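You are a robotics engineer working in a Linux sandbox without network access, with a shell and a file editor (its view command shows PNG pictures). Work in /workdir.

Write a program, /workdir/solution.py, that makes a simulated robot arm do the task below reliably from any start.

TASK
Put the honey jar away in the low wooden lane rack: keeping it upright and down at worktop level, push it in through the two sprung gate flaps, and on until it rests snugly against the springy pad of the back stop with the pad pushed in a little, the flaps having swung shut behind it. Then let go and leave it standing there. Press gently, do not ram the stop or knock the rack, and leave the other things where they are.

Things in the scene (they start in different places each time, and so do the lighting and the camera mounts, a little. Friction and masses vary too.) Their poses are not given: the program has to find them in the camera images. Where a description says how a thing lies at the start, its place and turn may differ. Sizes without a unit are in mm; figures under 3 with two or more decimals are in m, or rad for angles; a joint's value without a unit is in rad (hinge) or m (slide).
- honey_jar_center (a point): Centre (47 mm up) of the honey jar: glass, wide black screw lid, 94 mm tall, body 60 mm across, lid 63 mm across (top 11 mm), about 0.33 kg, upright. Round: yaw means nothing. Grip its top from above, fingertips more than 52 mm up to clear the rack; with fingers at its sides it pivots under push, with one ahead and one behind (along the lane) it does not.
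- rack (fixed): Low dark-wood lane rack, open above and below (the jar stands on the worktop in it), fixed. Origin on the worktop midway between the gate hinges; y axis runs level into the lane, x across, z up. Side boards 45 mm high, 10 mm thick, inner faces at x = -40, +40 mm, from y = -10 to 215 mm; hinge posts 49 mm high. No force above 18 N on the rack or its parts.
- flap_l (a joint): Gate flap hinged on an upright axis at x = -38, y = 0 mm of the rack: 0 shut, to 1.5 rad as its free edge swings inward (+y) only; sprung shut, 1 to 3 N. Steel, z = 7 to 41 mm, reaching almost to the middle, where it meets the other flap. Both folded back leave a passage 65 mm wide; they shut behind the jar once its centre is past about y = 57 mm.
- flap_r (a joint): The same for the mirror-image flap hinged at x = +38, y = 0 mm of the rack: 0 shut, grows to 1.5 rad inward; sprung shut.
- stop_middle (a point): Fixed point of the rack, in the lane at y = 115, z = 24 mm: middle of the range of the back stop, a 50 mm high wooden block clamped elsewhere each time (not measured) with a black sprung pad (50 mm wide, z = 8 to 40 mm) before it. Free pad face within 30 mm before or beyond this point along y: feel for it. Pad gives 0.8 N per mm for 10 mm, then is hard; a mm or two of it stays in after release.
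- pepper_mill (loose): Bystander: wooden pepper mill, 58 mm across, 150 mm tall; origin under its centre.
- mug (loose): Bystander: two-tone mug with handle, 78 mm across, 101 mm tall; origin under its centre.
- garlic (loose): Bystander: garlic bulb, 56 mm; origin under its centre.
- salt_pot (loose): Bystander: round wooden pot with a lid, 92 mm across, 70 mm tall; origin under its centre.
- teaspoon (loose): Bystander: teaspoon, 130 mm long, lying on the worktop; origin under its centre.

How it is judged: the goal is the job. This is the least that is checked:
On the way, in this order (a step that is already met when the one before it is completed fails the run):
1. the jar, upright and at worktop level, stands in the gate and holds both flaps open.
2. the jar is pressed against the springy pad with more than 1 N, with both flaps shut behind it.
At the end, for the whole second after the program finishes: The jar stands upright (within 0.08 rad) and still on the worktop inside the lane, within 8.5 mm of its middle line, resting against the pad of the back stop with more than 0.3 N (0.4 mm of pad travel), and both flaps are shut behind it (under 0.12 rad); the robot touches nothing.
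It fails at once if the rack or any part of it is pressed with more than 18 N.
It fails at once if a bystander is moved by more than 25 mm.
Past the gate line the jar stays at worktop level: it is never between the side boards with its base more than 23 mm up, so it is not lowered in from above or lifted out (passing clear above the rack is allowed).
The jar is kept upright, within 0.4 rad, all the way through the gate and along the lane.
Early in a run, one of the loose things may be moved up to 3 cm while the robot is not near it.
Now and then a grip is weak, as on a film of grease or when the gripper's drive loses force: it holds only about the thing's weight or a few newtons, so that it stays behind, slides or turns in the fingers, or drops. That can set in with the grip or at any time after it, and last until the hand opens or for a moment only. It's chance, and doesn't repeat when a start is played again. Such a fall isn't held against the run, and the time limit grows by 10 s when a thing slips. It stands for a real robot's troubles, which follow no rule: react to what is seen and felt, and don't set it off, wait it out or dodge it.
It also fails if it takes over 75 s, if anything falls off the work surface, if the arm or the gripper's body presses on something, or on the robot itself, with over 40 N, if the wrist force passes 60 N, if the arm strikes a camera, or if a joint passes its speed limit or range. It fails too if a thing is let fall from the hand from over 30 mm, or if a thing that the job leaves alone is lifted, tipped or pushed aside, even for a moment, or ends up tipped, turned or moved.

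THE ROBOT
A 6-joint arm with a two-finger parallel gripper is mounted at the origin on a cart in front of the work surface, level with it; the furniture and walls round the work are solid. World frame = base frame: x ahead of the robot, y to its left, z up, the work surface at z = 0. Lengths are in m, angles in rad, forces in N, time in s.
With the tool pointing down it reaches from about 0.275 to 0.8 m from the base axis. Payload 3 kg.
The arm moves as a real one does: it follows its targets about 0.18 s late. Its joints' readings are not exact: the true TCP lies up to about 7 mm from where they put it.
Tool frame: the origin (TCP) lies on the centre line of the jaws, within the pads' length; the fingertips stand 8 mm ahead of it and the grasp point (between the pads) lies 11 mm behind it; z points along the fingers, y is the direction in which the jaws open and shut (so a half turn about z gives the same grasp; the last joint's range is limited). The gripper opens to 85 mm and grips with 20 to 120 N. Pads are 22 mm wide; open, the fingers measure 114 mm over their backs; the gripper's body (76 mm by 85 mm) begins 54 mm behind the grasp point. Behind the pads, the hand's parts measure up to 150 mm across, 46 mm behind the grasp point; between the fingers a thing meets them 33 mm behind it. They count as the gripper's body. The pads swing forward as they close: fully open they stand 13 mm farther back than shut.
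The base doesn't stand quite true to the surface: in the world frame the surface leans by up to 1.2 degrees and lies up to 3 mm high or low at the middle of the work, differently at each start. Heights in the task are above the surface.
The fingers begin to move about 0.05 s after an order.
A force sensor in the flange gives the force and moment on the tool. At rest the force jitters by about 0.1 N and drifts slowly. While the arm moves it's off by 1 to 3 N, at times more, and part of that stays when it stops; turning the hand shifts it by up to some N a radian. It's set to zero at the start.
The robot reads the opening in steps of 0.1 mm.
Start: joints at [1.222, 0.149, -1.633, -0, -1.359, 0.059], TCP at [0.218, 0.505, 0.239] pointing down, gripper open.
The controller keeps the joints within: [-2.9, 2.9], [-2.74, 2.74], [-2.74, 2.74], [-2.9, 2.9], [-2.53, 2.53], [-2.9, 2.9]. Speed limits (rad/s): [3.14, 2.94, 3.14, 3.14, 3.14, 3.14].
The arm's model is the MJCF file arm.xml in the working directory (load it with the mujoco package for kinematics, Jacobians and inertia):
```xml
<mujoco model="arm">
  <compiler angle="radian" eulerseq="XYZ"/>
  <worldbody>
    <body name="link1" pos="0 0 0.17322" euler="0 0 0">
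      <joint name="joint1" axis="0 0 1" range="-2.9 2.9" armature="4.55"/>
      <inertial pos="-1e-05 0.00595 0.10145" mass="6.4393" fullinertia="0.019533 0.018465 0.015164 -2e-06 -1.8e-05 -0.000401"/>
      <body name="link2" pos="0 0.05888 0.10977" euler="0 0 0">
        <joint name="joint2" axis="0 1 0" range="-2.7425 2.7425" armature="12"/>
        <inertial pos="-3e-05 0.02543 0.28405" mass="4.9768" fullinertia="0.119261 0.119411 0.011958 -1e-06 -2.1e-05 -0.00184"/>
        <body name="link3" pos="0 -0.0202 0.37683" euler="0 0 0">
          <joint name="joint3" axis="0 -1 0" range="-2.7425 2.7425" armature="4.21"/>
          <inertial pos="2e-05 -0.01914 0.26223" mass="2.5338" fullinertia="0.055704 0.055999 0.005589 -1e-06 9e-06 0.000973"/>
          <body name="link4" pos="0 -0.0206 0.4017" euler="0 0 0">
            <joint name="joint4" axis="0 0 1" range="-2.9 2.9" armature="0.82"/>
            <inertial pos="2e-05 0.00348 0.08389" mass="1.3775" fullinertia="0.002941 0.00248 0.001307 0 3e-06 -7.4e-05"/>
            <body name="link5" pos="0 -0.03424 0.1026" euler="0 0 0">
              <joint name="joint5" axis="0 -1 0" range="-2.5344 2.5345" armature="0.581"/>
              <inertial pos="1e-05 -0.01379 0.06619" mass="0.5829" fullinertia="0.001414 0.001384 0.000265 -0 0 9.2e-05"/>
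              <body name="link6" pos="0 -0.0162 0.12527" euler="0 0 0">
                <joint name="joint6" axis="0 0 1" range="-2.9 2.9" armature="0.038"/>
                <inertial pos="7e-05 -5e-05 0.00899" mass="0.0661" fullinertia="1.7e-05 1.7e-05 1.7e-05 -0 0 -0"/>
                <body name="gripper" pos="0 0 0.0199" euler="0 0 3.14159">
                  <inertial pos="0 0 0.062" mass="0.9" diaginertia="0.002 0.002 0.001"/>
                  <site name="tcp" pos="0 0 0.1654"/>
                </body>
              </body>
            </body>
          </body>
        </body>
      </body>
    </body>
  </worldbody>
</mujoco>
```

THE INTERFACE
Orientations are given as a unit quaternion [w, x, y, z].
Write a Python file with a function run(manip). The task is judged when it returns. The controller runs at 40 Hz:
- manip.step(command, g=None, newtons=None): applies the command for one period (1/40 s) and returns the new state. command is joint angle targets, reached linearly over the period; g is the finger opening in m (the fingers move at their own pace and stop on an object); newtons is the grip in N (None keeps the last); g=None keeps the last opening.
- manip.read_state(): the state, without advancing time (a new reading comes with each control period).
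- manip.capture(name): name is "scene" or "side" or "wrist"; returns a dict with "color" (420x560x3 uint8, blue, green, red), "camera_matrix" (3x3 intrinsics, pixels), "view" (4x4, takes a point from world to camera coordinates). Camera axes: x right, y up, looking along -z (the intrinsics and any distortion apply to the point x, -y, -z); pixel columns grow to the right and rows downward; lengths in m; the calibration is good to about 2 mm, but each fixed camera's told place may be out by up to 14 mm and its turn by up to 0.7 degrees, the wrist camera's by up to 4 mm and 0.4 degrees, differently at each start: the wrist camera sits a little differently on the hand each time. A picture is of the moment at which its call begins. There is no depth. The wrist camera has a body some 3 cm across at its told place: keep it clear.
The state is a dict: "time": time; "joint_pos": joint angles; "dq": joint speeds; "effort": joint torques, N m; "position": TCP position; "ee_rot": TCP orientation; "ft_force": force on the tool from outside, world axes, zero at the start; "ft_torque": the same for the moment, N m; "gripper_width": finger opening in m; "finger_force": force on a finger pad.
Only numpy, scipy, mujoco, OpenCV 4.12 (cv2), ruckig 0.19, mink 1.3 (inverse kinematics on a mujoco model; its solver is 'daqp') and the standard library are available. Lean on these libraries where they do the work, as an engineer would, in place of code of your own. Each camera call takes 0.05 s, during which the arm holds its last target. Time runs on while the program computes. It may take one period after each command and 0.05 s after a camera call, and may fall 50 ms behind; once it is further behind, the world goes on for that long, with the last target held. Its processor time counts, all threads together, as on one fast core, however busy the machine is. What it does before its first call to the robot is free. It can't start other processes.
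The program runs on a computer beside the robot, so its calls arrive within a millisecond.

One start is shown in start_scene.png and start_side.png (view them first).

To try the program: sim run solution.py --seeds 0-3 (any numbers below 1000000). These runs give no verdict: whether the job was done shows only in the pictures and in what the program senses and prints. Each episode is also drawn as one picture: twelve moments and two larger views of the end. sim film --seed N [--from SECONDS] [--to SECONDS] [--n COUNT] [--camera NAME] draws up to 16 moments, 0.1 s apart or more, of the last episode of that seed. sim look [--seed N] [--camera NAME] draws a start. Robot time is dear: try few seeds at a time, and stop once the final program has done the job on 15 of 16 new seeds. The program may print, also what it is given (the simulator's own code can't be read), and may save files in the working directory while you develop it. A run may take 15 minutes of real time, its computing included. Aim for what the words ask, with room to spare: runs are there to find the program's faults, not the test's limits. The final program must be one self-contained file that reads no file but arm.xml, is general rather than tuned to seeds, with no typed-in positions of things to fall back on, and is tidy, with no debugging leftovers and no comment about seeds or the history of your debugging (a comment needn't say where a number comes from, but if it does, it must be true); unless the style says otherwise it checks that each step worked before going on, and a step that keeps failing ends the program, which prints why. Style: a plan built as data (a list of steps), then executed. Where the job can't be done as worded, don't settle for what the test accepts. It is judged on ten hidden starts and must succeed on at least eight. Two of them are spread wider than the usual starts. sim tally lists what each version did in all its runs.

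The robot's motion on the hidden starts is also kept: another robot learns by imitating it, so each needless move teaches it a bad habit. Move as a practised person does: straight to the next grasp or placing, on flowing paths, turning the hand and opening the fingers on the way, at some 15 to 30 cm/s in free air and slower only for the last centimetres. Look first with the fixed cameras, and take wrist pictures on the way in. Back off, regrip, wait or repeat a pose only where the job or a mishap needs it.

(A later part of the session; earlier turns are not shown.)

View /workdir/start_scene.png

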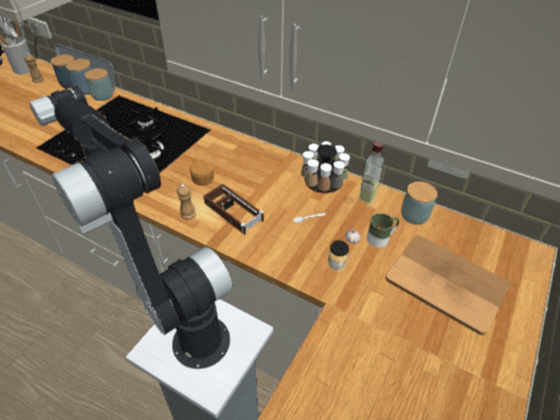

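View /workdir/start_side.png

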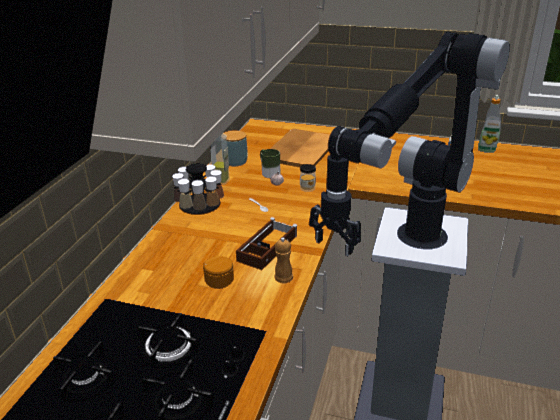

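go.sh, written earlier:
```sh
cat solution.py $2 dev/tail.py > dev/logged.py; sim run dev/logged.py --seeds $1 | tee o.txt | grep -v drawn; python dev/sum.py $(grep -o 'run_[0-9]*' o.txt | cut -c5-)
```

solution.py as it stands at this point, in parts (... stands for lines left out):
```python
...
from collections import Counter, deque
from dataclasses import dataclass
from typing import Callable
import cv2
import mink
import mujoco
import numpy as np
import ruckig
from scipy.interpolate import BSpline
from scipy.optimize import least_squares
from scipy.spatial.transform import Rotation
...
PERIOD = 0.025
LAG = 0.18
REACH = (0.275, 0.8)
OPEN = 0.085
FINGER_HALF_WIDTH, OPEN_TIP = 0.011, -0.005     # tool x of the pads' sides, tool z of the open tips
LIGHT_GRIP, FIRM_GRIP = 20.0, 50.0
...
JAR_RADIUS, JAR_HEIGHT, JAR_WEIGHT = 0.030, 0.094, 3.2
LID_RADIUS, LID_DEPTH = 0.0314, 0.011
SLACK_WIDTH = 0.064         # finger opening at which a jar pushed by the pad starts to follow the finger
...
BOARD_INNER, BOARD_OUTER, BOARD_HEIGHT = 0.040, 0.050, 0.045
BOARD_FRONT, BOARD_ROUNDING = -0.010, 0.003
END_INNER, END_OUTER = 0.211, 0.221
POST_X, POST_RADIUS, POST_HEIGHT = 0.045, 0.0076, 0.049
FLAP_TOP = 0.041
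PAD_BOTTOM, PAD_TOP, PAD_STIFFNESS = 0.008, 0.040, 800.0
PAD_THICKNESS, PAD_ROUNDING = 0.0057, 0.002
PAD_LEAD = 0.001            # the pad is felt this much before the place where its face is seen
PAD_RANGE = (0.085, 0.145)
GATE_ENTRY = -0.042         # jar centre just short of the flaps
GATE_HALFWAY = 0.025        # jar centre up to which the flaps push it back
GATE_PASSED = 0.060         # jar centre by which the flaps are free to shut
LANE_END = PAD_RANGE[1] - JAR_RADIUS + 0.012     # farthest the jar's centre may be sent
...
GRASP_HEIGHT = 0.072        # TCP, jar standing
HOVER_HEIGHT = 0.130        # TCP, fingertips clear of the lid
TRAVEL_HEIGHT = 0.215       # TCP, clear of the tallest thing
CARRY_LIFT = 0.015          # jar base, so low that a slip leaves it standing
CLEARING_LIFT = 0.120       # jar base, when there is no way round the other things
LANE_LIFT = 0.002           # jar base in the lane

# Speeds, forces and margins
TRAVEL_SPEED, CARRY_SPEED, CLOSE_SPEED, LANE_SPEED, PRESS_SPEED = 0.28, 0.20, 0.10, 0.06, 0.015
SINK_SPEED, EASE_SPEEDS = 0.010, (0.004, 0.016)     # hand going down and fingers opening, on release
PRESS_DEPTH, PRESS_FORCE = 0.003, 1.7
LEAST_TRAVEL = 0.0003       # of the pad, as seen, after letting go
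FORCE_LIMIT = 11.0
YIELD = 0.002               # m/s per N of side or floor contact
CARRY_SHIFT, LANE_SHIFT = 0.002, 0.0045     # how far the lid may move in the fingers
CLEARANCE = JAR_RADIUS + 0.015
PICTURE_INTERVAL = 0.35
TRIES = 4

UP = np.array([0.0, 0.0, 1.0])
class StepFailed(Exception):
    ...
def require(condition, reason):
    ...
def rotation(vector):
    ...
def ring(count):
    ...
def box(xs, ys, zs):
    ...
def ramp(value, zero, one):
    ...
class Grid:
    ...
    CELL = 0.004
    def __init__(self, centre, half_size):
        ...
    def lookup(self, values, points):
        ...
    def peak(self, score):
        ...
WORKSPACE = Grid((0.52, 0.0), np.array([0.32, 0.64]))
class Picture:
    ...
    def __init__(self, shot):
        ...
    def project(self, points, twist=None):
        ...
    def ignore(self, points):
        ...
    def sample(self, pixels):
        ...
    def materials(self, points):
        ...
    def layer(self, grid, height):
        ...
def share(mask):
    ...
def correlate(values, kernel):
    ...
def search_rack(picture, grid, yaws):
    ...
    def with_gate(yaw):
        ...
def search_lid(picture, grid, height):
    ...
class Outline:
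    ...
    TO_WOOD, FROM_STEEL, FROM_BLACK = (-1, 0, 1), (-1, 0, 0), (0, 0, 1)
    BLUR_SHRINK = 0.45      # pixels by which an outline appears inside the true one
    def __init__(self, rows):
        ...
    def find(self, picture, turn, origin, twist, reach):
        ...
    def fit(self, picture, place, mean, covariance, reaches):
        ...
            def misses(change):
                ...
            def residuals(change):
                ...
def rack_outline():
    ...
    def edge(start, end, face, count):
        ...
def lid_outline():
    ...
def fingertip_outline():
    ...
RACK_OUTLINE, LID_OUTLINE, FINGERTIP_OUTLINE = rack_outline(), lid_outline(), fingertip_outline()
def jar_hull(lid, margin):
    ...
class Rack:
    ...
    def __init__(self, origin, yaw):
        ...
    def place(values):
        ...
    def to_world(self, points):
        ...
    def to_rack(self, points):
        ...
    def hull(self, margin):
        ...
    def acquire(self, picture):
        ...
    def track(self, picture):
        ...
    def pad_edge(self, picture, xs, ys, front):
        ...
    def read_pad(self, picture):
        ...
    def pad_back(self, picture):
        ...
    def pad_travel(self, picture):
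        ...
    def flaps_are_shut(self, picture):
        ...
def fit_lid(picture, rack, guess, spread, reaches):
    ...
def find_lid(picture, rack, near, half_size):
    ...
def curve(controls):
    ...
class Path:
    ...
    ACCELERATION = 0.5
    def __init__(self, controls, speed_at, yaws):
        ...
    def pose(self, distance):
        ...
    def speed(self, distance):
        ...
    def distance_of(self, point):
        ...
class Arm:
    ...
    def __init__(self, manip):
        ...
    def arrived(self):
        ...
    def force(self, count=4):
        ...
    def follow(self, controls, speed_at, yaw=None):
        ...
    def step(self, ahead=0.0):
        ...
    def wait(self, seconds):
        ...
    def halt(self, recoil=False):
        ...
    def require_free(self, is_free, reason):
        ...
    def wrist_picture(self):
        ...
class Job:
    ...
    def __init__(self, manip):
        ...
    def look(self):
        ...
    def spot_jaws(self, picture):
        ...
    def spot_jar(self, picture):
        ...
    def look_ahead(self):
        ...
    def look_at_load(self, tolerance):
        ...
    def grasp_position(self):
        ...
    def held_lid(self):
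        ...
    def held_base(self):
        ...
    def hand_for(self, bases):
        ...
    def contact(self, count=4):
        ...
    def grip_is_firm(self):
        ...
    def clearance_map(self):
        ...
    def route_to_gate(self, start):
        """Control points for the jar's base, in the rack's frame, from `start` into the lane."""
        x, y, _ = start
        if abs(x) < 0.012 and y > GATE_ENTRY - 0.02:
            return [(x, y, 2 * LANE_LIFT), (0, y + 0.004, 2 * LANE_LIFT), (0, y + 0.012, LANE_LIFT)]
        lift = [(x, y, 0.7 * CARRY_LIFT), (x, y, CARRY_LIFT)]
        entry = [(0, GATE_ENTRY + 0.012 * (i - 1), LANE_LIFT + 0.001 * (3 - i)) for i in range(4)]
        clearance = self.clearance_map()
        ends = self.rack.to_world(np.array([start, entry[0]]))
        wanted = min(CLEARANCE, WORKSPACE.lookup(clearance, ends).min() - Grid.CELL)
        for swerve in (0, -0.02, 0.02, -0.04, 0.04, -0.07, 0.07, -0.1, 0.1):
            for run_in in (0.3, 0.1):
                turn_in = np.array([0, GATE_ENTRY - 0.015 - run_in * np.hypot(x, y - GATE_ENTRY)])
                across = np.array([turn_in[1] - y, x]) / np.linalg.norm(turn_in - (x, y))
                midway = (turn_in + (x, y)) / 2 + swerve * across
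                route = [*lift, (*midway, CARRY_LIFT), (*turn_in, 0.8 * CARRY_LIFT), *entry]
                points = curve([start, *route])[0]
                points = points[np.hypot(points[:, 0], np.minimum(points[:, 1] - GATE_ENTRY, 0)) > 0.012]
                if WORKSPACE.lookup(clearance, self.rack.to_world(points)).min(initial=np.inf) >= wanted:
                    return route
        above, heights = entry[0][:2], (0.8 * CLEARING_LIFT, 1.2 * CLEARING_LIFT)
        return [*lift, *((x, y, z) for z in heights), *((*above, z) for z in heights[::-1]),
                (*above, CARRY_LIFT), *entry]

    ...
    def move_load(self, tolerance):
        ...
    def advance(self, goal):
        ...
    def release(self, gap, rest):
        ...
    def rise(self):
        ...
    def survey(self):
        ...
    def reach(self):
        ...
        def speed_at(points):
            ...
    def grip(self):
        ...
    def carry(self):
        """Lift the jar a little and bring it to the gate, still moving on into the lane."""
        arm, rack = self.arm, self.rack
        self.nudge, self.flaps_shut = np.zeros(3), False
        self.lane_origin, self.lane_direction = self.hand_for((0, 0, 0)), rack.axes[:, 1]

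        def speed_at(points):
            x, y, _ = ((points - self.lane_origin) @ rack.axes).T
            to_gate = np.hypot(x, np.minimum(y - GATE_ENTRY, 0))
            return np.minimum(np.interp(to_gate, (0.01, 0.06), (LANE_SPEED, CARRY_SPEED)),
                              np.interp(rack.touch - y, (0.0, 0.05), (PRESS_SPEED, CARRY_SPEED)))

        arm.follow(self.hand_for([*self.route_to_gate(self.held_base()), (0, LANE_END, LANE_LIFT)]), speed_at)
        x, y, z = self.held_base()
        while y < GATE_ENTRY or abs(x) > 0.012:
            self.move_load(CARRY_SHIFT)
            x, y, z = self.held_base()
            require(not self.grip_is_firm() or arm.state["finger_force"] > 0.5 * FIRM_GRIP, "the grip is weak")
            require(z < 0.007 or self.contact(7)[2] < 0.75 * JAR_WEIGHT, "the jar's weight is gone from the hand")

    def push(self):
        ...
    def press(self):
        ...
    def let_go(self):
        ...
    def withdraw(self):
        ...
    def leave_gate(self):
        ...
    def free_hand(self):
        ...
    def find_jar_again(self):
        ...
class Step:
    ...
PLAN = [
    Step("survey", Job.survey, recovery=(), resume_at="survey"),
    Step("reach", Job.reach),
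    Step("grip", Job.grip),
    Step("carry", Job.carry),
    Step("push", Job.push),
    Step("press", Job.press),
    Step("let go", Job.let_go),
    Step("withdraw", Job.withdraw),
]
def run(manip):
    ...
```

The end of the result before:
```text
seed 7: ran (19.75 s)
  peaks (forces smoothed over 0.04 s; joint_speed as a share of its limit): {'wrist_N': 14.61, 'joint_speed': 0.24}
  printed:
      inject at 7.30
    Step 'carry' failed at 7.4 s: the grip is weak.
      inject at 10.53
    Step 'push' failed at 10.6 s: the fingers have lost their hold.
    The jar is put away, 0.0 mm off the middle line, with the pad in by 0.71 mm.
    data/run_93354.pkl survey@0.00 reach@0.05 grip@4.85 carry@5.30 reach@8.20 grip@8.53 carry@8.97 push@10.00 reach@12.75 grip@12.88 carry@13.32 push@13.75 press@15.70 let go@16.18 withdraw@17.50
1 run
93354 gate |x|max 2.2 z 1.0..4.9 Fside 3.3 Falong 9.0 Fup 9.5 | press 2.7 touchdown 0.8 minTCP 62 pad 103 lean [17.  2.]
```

```bash
cd /workdir; python dev/show.py 93354 7.2 14 4 | cut -c1-120 | grep -v pic; python dev/show.py 93354 6.9 13.5 999 >/dev/null; sim film --seed 7 --from 7.2 --to 13.2 --n 16 --camera side
```

View /workdir/pics/z.png

```text
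7.25 carry   [454.1 -88.9  77.3] w61.7 ff55 [  -3.6 -172.4   10.7] c [-0.1 -0.3  0.1] n [0.0 0.0]
7.35 carry   [457.7 -69.9  77.2] w61.7 ff55 [  -2.7 -142.5    9.8] c [ 0.3  0.4 -0.6] n [0.0 0.0]
7.45 carry   [460.6 -50.5  77.3] w64.1 ff0 [  -2.5 -122.9    9.5] c [ 0.1 -0.9  2.5] n [0.0 0.0]
7.55 carry   [462.5 -33.2  77.3] w64.1 ff0 [  -3.2 -104.6    9.2] c [-0.2 -0.4  3.0] n [0.0 0.0]
7.65 carry   [463.5 -23.0  76.2] w64.1 ff0 [ -4.1 -92.3   8.3] c [-0.1  1.7  2.1] n [0.0 0.0]
7.75 carry   [465.1 -19.7  75.4] w64.1 ff0 [ -3.3 -87.5   7.2] c [-0.4 -0.3  2.9] n [0.0 0.0]
7.85 carry   [466.4 -18.9  75.1] w64.1 ff0 [ -2.1 -86.2   6.8] c [-0.2 -0.4  3.0] n [0.0 0.0]
7.95 carry   [467.1 -18.8  74.9] w66.5 ff0 err [-1.1 -0.5  0.2] [-1.1 -3.1  0.4]
8.05 carry   [467.6 -18.7  74.8] w79.9 ff0 err [-0.6 -0.4 -0.2] [-0.8 -3.2  0.3]
8.15 carry   [467.9 -18.5  74.8] w85.0 ff0 err [-0.4 -0.2 -0.2] [-1.0 -3.1 -0.2]
8.30 reach   [468.1 -18.4  74.9] w85.0 ff0 err [ 2.2 -0.2  2.4] [-1.0 -3.4 -0.3]
8.40 reach   [468.9 -18.2  74.9] w85.0 ff0 err [ 7.4 -0.2  6.8] [-1.2 -3.2 -0.3]
8.50 reach   [468.4 -18.0  72.6] w85.0 ff0 err [7.7 0.0 5.4] [-0.2 -3.0  0.5]
8.60 grip    [463.2 -18.0  67.7] w82.7 ff0 err [2.5 0.0 0.5] [-0.6 -2.9  0.3]
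8.70 grip    [460.8 -18.1  65.6] w69.3 ff0 err [ 0.1  0.0 -1.6] [-0.3 -3.0 -0.3]
8.80 grip    [460.7 -18.0  66.0] w65.2 ff0 err [ 0.0  0.0 -1.9] [-0.4 -3.0 -0.1]
8.90 grip    [460.9 -18.0  66.9] w62.5 ff22 err [ 0.3  0.0 -2.3] [-0.5 -2.9 -3.4]
9.05 carry   [461.5 -18.0  68.3] w61.7 ff56 [ -7.3 -86.0   0.6] c [-0.2  0.5 -0.6] n [0.0 0.0]
9.15 carry   [461.8 -18.0  69.4] w61.7 ff56 [ -6.9 -86.0   1.5] c [-0.1 -0.1 -1.0] n [0.0 0.0]
9.25 carry   [459.3 -18.1  72.3] w61.7 ff56 [ -8.4 -86.2   3.8] c [ 0.3  0.3 -1.0] n [0.0 0.0]
9.40 carry   [461.5 -13.8  79.3] w61.7 ff56 [-10.6 -85.4   8.0] c [-0.5 -0.6 -0.7] n [0.0 0.0]
9.50 carry   [468.5  -7.0  83.3] w61.7 ff56 [ -3.1 -76.0  15.3] c [-0.1 -1.0  0.3] n [0.0 0.0]
9.60 carry   [470.5   0.8  80.5] w61.7 ff56 [ -1.0 -67.7  13.8] c [0.3 0.8 0.2] n [0.0 0.0]
9.70 carry   [471.0   7.5  76.2] w61.7 ff56 [ -1.7 -60.8   9.3] c [-0.4  0.0  0.2] n [0.0 0.0]
9.85 carry   [473.0  16.3  73.2] w61.7 ff56 [ -0.8 -51.8   5.3] c [-0.1 -0.7  0.2] n [0.0 0.0]
9.95 carry   [474.2  22.1  72.6] w61.7 ff56 [ -0.6 -46.0   4.5] c [ 0.2 -1.0  0.0] n [0.0 0.0]
10.05 push    [475.4  28.0  72.2] w61.7 ff56 [ -0.3 -40.0   4.0] c [-0.3  0.3 -0.1] n [0.0 0.0]
10.20 push    [476.9  36.9  71.5] w61.7 ff56 [ -0.2 -30.8   3.4] c [-0.1 -1.5 -0.2] n [0.0 0.0]
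10.30 push    [477.8  42.7  71.1] w61.7 ff56 [ -0.2 -25.1   2.9] c [-0.2 -1.9 -0.2] n [0.0 0.0]
10.40 push    [478.7  48.6  70.9] w61.7 ff56 [ -0.2 -19.2   2.5] c [-0.9 -2.7  0.0] n [0.0 0.0]
10.55 push    [480.3  57.5  70.8] w61.7 ff56 [ -0.0 -10.0   2.4] c [-0.2 -5.4  0.4] n [0.0 0.0]
10.65 push    [481.7  63.4  71.1] w66.4 ff2 [ 0.1 -4.1  2.4] c [-3.3 -9.0  9.5] n [0.0 0.0]
10.75 push    [483.3  69.4  71.6] w66.5 ff2 [1.0 2.2 2.9] c [-1.8 -4.7  7.1] n [0.0 0.0]
10.85 push    [483.8  73.6  71.4] w66.5 ff2 [1.0 7.2 2.8] c [-0.4 -3.9  6.4] n [0.0 0.0]
10.95 push    [483.8  74.9  71.1] w66.5 ff2 [0.8 9.1 2.4] c [ 0.4 -3.8  5.9] n [0.0 0.0]
11.05 push    [483.8  75.1  71.1] w66.5 ff2 [0.7 9.4 2.3] c [ 0.6 -4.2  6.1] n [0.0 0.0]
11.15 push    [483.8  75.1  71.1] w66.5 ff2 [0.7 9.4 2.3] c [ 0.6 -4.1  6.2] n [0.0 0.0]
11.25 push    [483.8  75.1  71.1] w66.5 ff2 [0.7 9.4 2.3] c [ 0.6 -4.3  6.2] n [0.0 0.0]
11.35 push    [483.9  74.3  71.0] w66.5 ff0 [0.8 9.1 2.3] c [ 0.1 -2.0  3.8] n [0.0 0.0]
11.45 push    [484.1  69.5  70.7] w66.5 ff0 [1.8 5.4 2.3] c [ 0.1 -0.7  2.7] n [0.0 0.0]
11.55 push    [482.0  62.2  69.6] w66.5 ff1 [ 1.3 -1.6  1.2] c [-0.8 -1.2  4.1] n [0.0 0.0]
11.65 push    [480.3  54.9  69.7] w66.5 ff1 [ 0.5 -9.3  1.1] c [-0.5 -1.6  4.1] n [0.0 0.0]
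11.75 push    [479.1  48.2  70.1] w66.5 ff0 [  0.3 -16.3   1.7] c [-0.1 -1.5  2.5] n [0.0 0.0]
11.85 push    [478.0  41.8  70.3] w66.5 ff0 [  0.2 -22.8   2.0] c [-0.2 -0.9  1.5] n [0.0 0.0]
11.95 push    [477.0  35.7  70.4] w66.5 ff0 [  0.1 -29.0   2.3] c [ 0.4 -0.1  3.0] n [0.0 0.0]
12.05 push    [476.0  29.7  70.4] w66.5 ff1 [  0.1 -35.1   2.4] c [-0.1  0.6  3.3] n [0.0 0.0]
12.15 push    [475.0  24.3  70.4] w66.5 ff0 [ -0.0 -41.0   2.5] c [0.0 0.1 3.5] n [0.0 0.0]
12.25 push    [475.0  21.3  70.3] w66.5 ff0 [  0.2 -44.7   2.4] c [0.0 0.8 3.3] n [0.0 0.0]
12.35 push    [475.1  20.5  70.3] w66.5 ff0 [  0.6 -45.8   2.4] c [-0.1  0.9  3.1] n [0.0 0.0]
12.45 push    [475.2  20.4  70.3] w66.5 ff0 [  0.6 -45.9   2.4] c [-0.3  0.8  3.5] n [0.0 0.0]
12.55 push    [475.2  20.4  70.2] w72.3 ff0 err [-0.1  0.0  0.2] [-0.7 -2.6 -0.0]
12.65 push    [475.3  20.4  70.1] w84.5 ff0 err [-0.0  0.0 -0.0] [-0.5 -2.4  0.3]
12.80 reach   [475.3  20.4  70.2] w85.0 ff0 err [ 0.2 -0.5  0.5] [-0.5 -2.4  0.1]
12.90 grip    [475.3  20.4  70.2] w85.0 ff0 err [ 0.6 -1.8  1.7] [-0.3 -2.5  0.0]
13.00 grip    [475.3  20.4  69.6] w76.1 ff0 err [ 0.6 -1.8  1.1] [-0.3 -2.6  0.2]
13.10 grip    [474.9  20.4  69.1] w65.9 ff0 err [ 0.3 -1.8  0.6] [-0.9 -2.7  0.2]
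13.20 grip    [474.9  20.4  69.1] w63.7 ff0 err [ 0.3 -1.8 -0.7] [-0.3 -2.5  0.5]
13.35 carry   [475.0  20.4  69.2] w62.6 ff19 [ -0.0 -46.1  -0.1] c [-3.2 -0.2 17.7] n [0.0 0.0]
13.45 carry   [475.1  20.4  69.4] w62.5 ff22 [  0.0 -46.1   0.0] c [-0.7 -0.3  4.1] n [0.0 0.0]
13.55 carry   [475.2  20.5  69.9] w61.6 ff55 [  0.2 -46.0   0.5] c [ 0.2 -0.4 -0.1] n [0.0 0.0]
13.65 carry   [473.6  23.1  69.9] w61.6 ff55 [ -1.3 -44.5   0.6] c [ 0.4 -0.7 -0.2] n [0.0 0.0]
13.80 push    [475.4  32.1  72.2] w61.6 ff55 [ -1.8 -36.2   2.0] c [ 0.1 -0.3 -0.4] n [0.0 0.0]
13.90 push    [478.0  38.6  74.4] w61.6 ff55 [ -0.2 -29.4   4.4] c [-0.4 -1.5 -0.7] n [0.0 0.0]
14.00 push    [479.3  45.0  74.2] w61.6 ff55 [  0.4 -22.8   4.7] c [ 0.4 -1.8 -0.5] n [0.0 0.0]
picture: /workdir/pics/part_1_7.png
```

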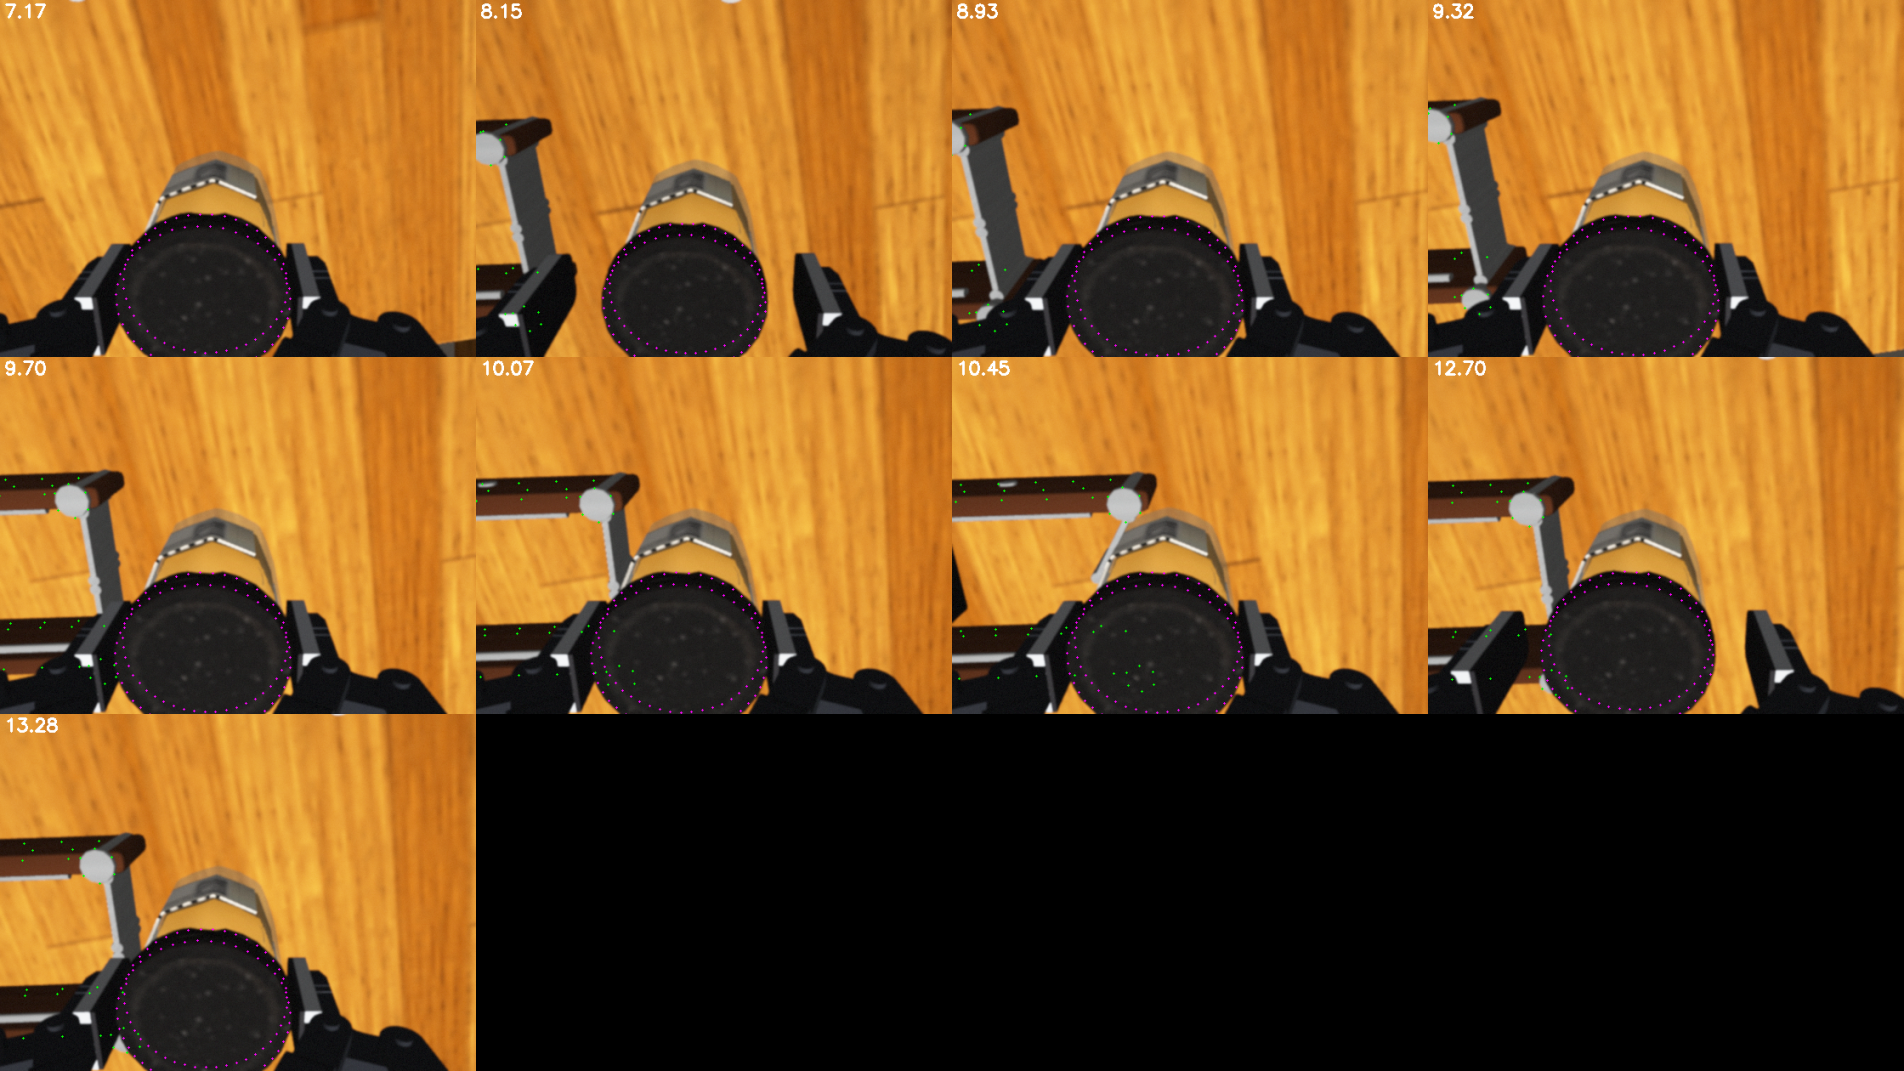

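```bash
cd /workdir; python - <<'E'
s=open("solution.py").read()
def rep(a,b,n=1):
    global s
    assert s.count(a)>=1,a
    s=s.replace(a,b)
rep("        x, y, _ = start\n","        x, y, z = start\n")
rep("lift = [(x, y, 0.7 * CARRY_LIFT), (x, y, CARRY_LIFT)]","lift = [(x, y, z + 0.7 * CARRY_LIFT), (x, y, z + CARRY_LIFT)]")
rep("(*midway, CARRY_LIFT)","(*midway, z / 2 + CARRY_LIFT)")
rep("*((x, y, z) for z in heights), *((*above, z) for z in heights[::-1]),","*((x, y, high) for high in heights), *((*above, high) for high in heights[::-1]),")
rep('''        arm.follow(self.hand_for([*self.route_to_gate(self.held_base()), (0, LANE_END, LANE_LIFT)]), speed_at)
        x, y, z = self.held_base()
''','''        x, y, standing = start = self.held_base()
        arm.follow(self.hand_for([*self.route_to_gate(start), (0, LANE_END, LANE_LIFT)]), speed_at)
''')
rep('''            require(z < 0.007 or self.contact(7)[2] < 0.75 * JAR_WEIGHT, "the jar's weight is gone from the hand")''','''            if z > max(standing, 0) + 0.007:
                require(self.contact(7)[2] < 0.75 * JAR_WEIGHT, "the jar's weight is gone from the hand")''')
rep("FORCE_LIMIT = 11.0","FORCE_LIMIT = 12.0")
open("solution.py","w").write(s)
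E
cat > dev/route.py <<'E'
_r=Job.route_to_gate;_c=Job.clearance_map;_maps=[]
def _cc(j): m=_c(j);_maps.append(m);return m
def _rr(j,start):
    n=len(_maps);r=_r(j,start)
    if len(_maps)>n:
        p=j.rack.to_world(curve([start,*r])[0]);_maps[-1]=(_maps[-1],p);print("  start",(start*1e3).round(1),"clear %.0f top %.0f"%(WORKSPACE.lookup(_maps[-1][0],p).min()*1e3,p[:,2].max()*1e3))
    return r
Job.route_to_gate=_rr;Job.clearance_map=_cc
def _dump(name):
    if _maps:
        m,p=_maps[0];im=cv2.cvtColor(np.clip(m/.03*200+55*(m>0),0,255).astype(np.uint8),cv2.COLOR_GRAY2BGR)
        i=np.round((p[:,:2]-WORKSPACE.corner)/.004).astype(int);im[i[:,0],i[:,1]]=(0,0,255);cv2.imwrite(name+".png",im[::-1,::-1])
E
echo '    if "_dump" in globals(): _dump(name)' >> dev/tail.py
sh dev/go.sh 43,21,44,27,26 dev/route.py; python - <<'E'
import re,cv2,numpy as np
ims=[cv2.resize(cv2.imread(f+".png"),None,fx=2,fy=2) for f in re.findall(r"data/run_\d+.pkl",open("o.txt").read())]
while len(ims)%3: ims.append(ims[0]*0)
cv2.imwrite("pics/z.png",np.vstack([np.hstack(ims[i:i+3]) for i in range(0,len(ims),3)]))
E
```

View /workdir/pics/z.png

```text
seed 43: ran (23.25 s)
  peaks (forces smoothed over 0.04 s; joint_speed as a share of its limit): {'wrist_N': 29.23, 'joint_speed': 0.2}
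  printed:
      start [-129.1  -72.5   -1.1] clear 30 top 16
    Step 'withdraw' failed at 12.5 s: the jar does not rest against the pad.
    The jar is put away, 0.2 mm off the middle line, with the pad in by 1.61 mm.
    data/run_61858.pkl survey@0.00 reach@0.05 grip@4.38 carry@4.83 push@6.62 press@9.00 let go@9.43 withdraw@11.57 reach@12.97 grip@14.05 carry@14.50 push@14.50 press@14.50 let go@18.70 withdraw@20.98
seed 21: stopped at 3.77 s: the arm or the gripper's body pressed on something with over 40 N (arm wrist1 on wall_unit_right_c6) (3.77 s, 0.09 s of it while the program computed)
  peaks (forces smoothed over 0.04 s; joint_speed as a share of its limit): {'wrist_N': 1.53, 'joint_speed': 0.29}
seed 44: ran (18.74 s, 0.09 s of it while the program computed)
  peaks (forces smoothed over 0.04 s; joint_speed as a share of its limit): {'wrist_N': 15.51, 'joint_speed': 0.22}
  printed:
      start [-66.5 -76.7  -1. ] clear 30 top 15
    Step 'let go' failed at 12.0 s: the pad has pushed the jar off.
    Step 'let go' failed at 17.0 s: the pad has pushed the jar off.
    Giving up: step 'let go' has failed 2 times.
    data/run_43575.pkl survey@0.00 reach@0.14 grip@5.62 carry@6.07 push@7.44 press@9.42 let go@9.84 reach@12.47 grip@12.84 carry@13.29 push@13.29 press@13.84 let go@14.32
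seed 27: ran (15.92 s, 0.09 s of it while the program computed)
  peaks (forces smoothed over 0.04 s; joint_speed as a share of its limit): {'wrist_N': 12.25, 'joint_speed': 0.21}
  printed:
      start [   1.8 -560.    -3.7] clear 30 top 7
    The jar is put away, 0.2 mm off the middle line, with the pad in by 0.69 mm.
    data/run_20589.pkl survey@0.00 reach@0.14 grip@5.19 carry@5.64 push@9.02 press@11.67 let go@12.17 withdraw@13.67
seed 26: ran (49.31 s, 0.21 s of it while the program computed)
  peaks (forces smoothed over 0.04 s; joint_speed as a share of its limit): {'wrist_N': 42.57, 'joint_speed': 0.24}
  printed:
      start [ 46.2 393.3  -6.6] clear 0 top 139
    Step 'press' failed at 40.9 s: the jar meets too much resistance.
    Step 'carry' failed at 44.1 s: the jar meets too much resistance.
    Step 'carry' failed at 46.9 s: the jar meets too much resistance.
    Giving up: step 'carry' has failed 2 times.
    data/run_84926.pkl survey@0.00 reach@0.18 grip@4.18 carry@4.61 push@35.16 press@35.16 reach@42.33 grip@42.48 carry@42.91 reach@45.18 grip@45.31 carry@45.76
5 run
61858 gate |x|max 0.6 z -1.0..3.6 Fside 2.7 Falong 5.3 Fup 17.0 | press 4.3 touchdown -0.2 minTCP 61 pad 122 lean [-5.  6.]
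43575 gate |x|max 0.5 z -1.1..5.7 Fside 2.2 Falong 4.9 Fup 8.9 | press 4.6 touchdown -1.3 minTCP 58 pad 98 lean [-13.   5.]
20589 gate |x|max 1.2 z 1.7..3.8 Fside 2.7 Falong 5.0 Fup 1.3 | press 2.7 touchdown -0.7 minTCP 63 pad 141 lean [11. -2.]
84926 gate |x|max 12.0 z -2.2..139.1 Fside 3.7 Falong 45.3 Fup 7.1 | press 12.1 touchdown nan minTCP 65 pad 69 lean [-12.  19.]
```

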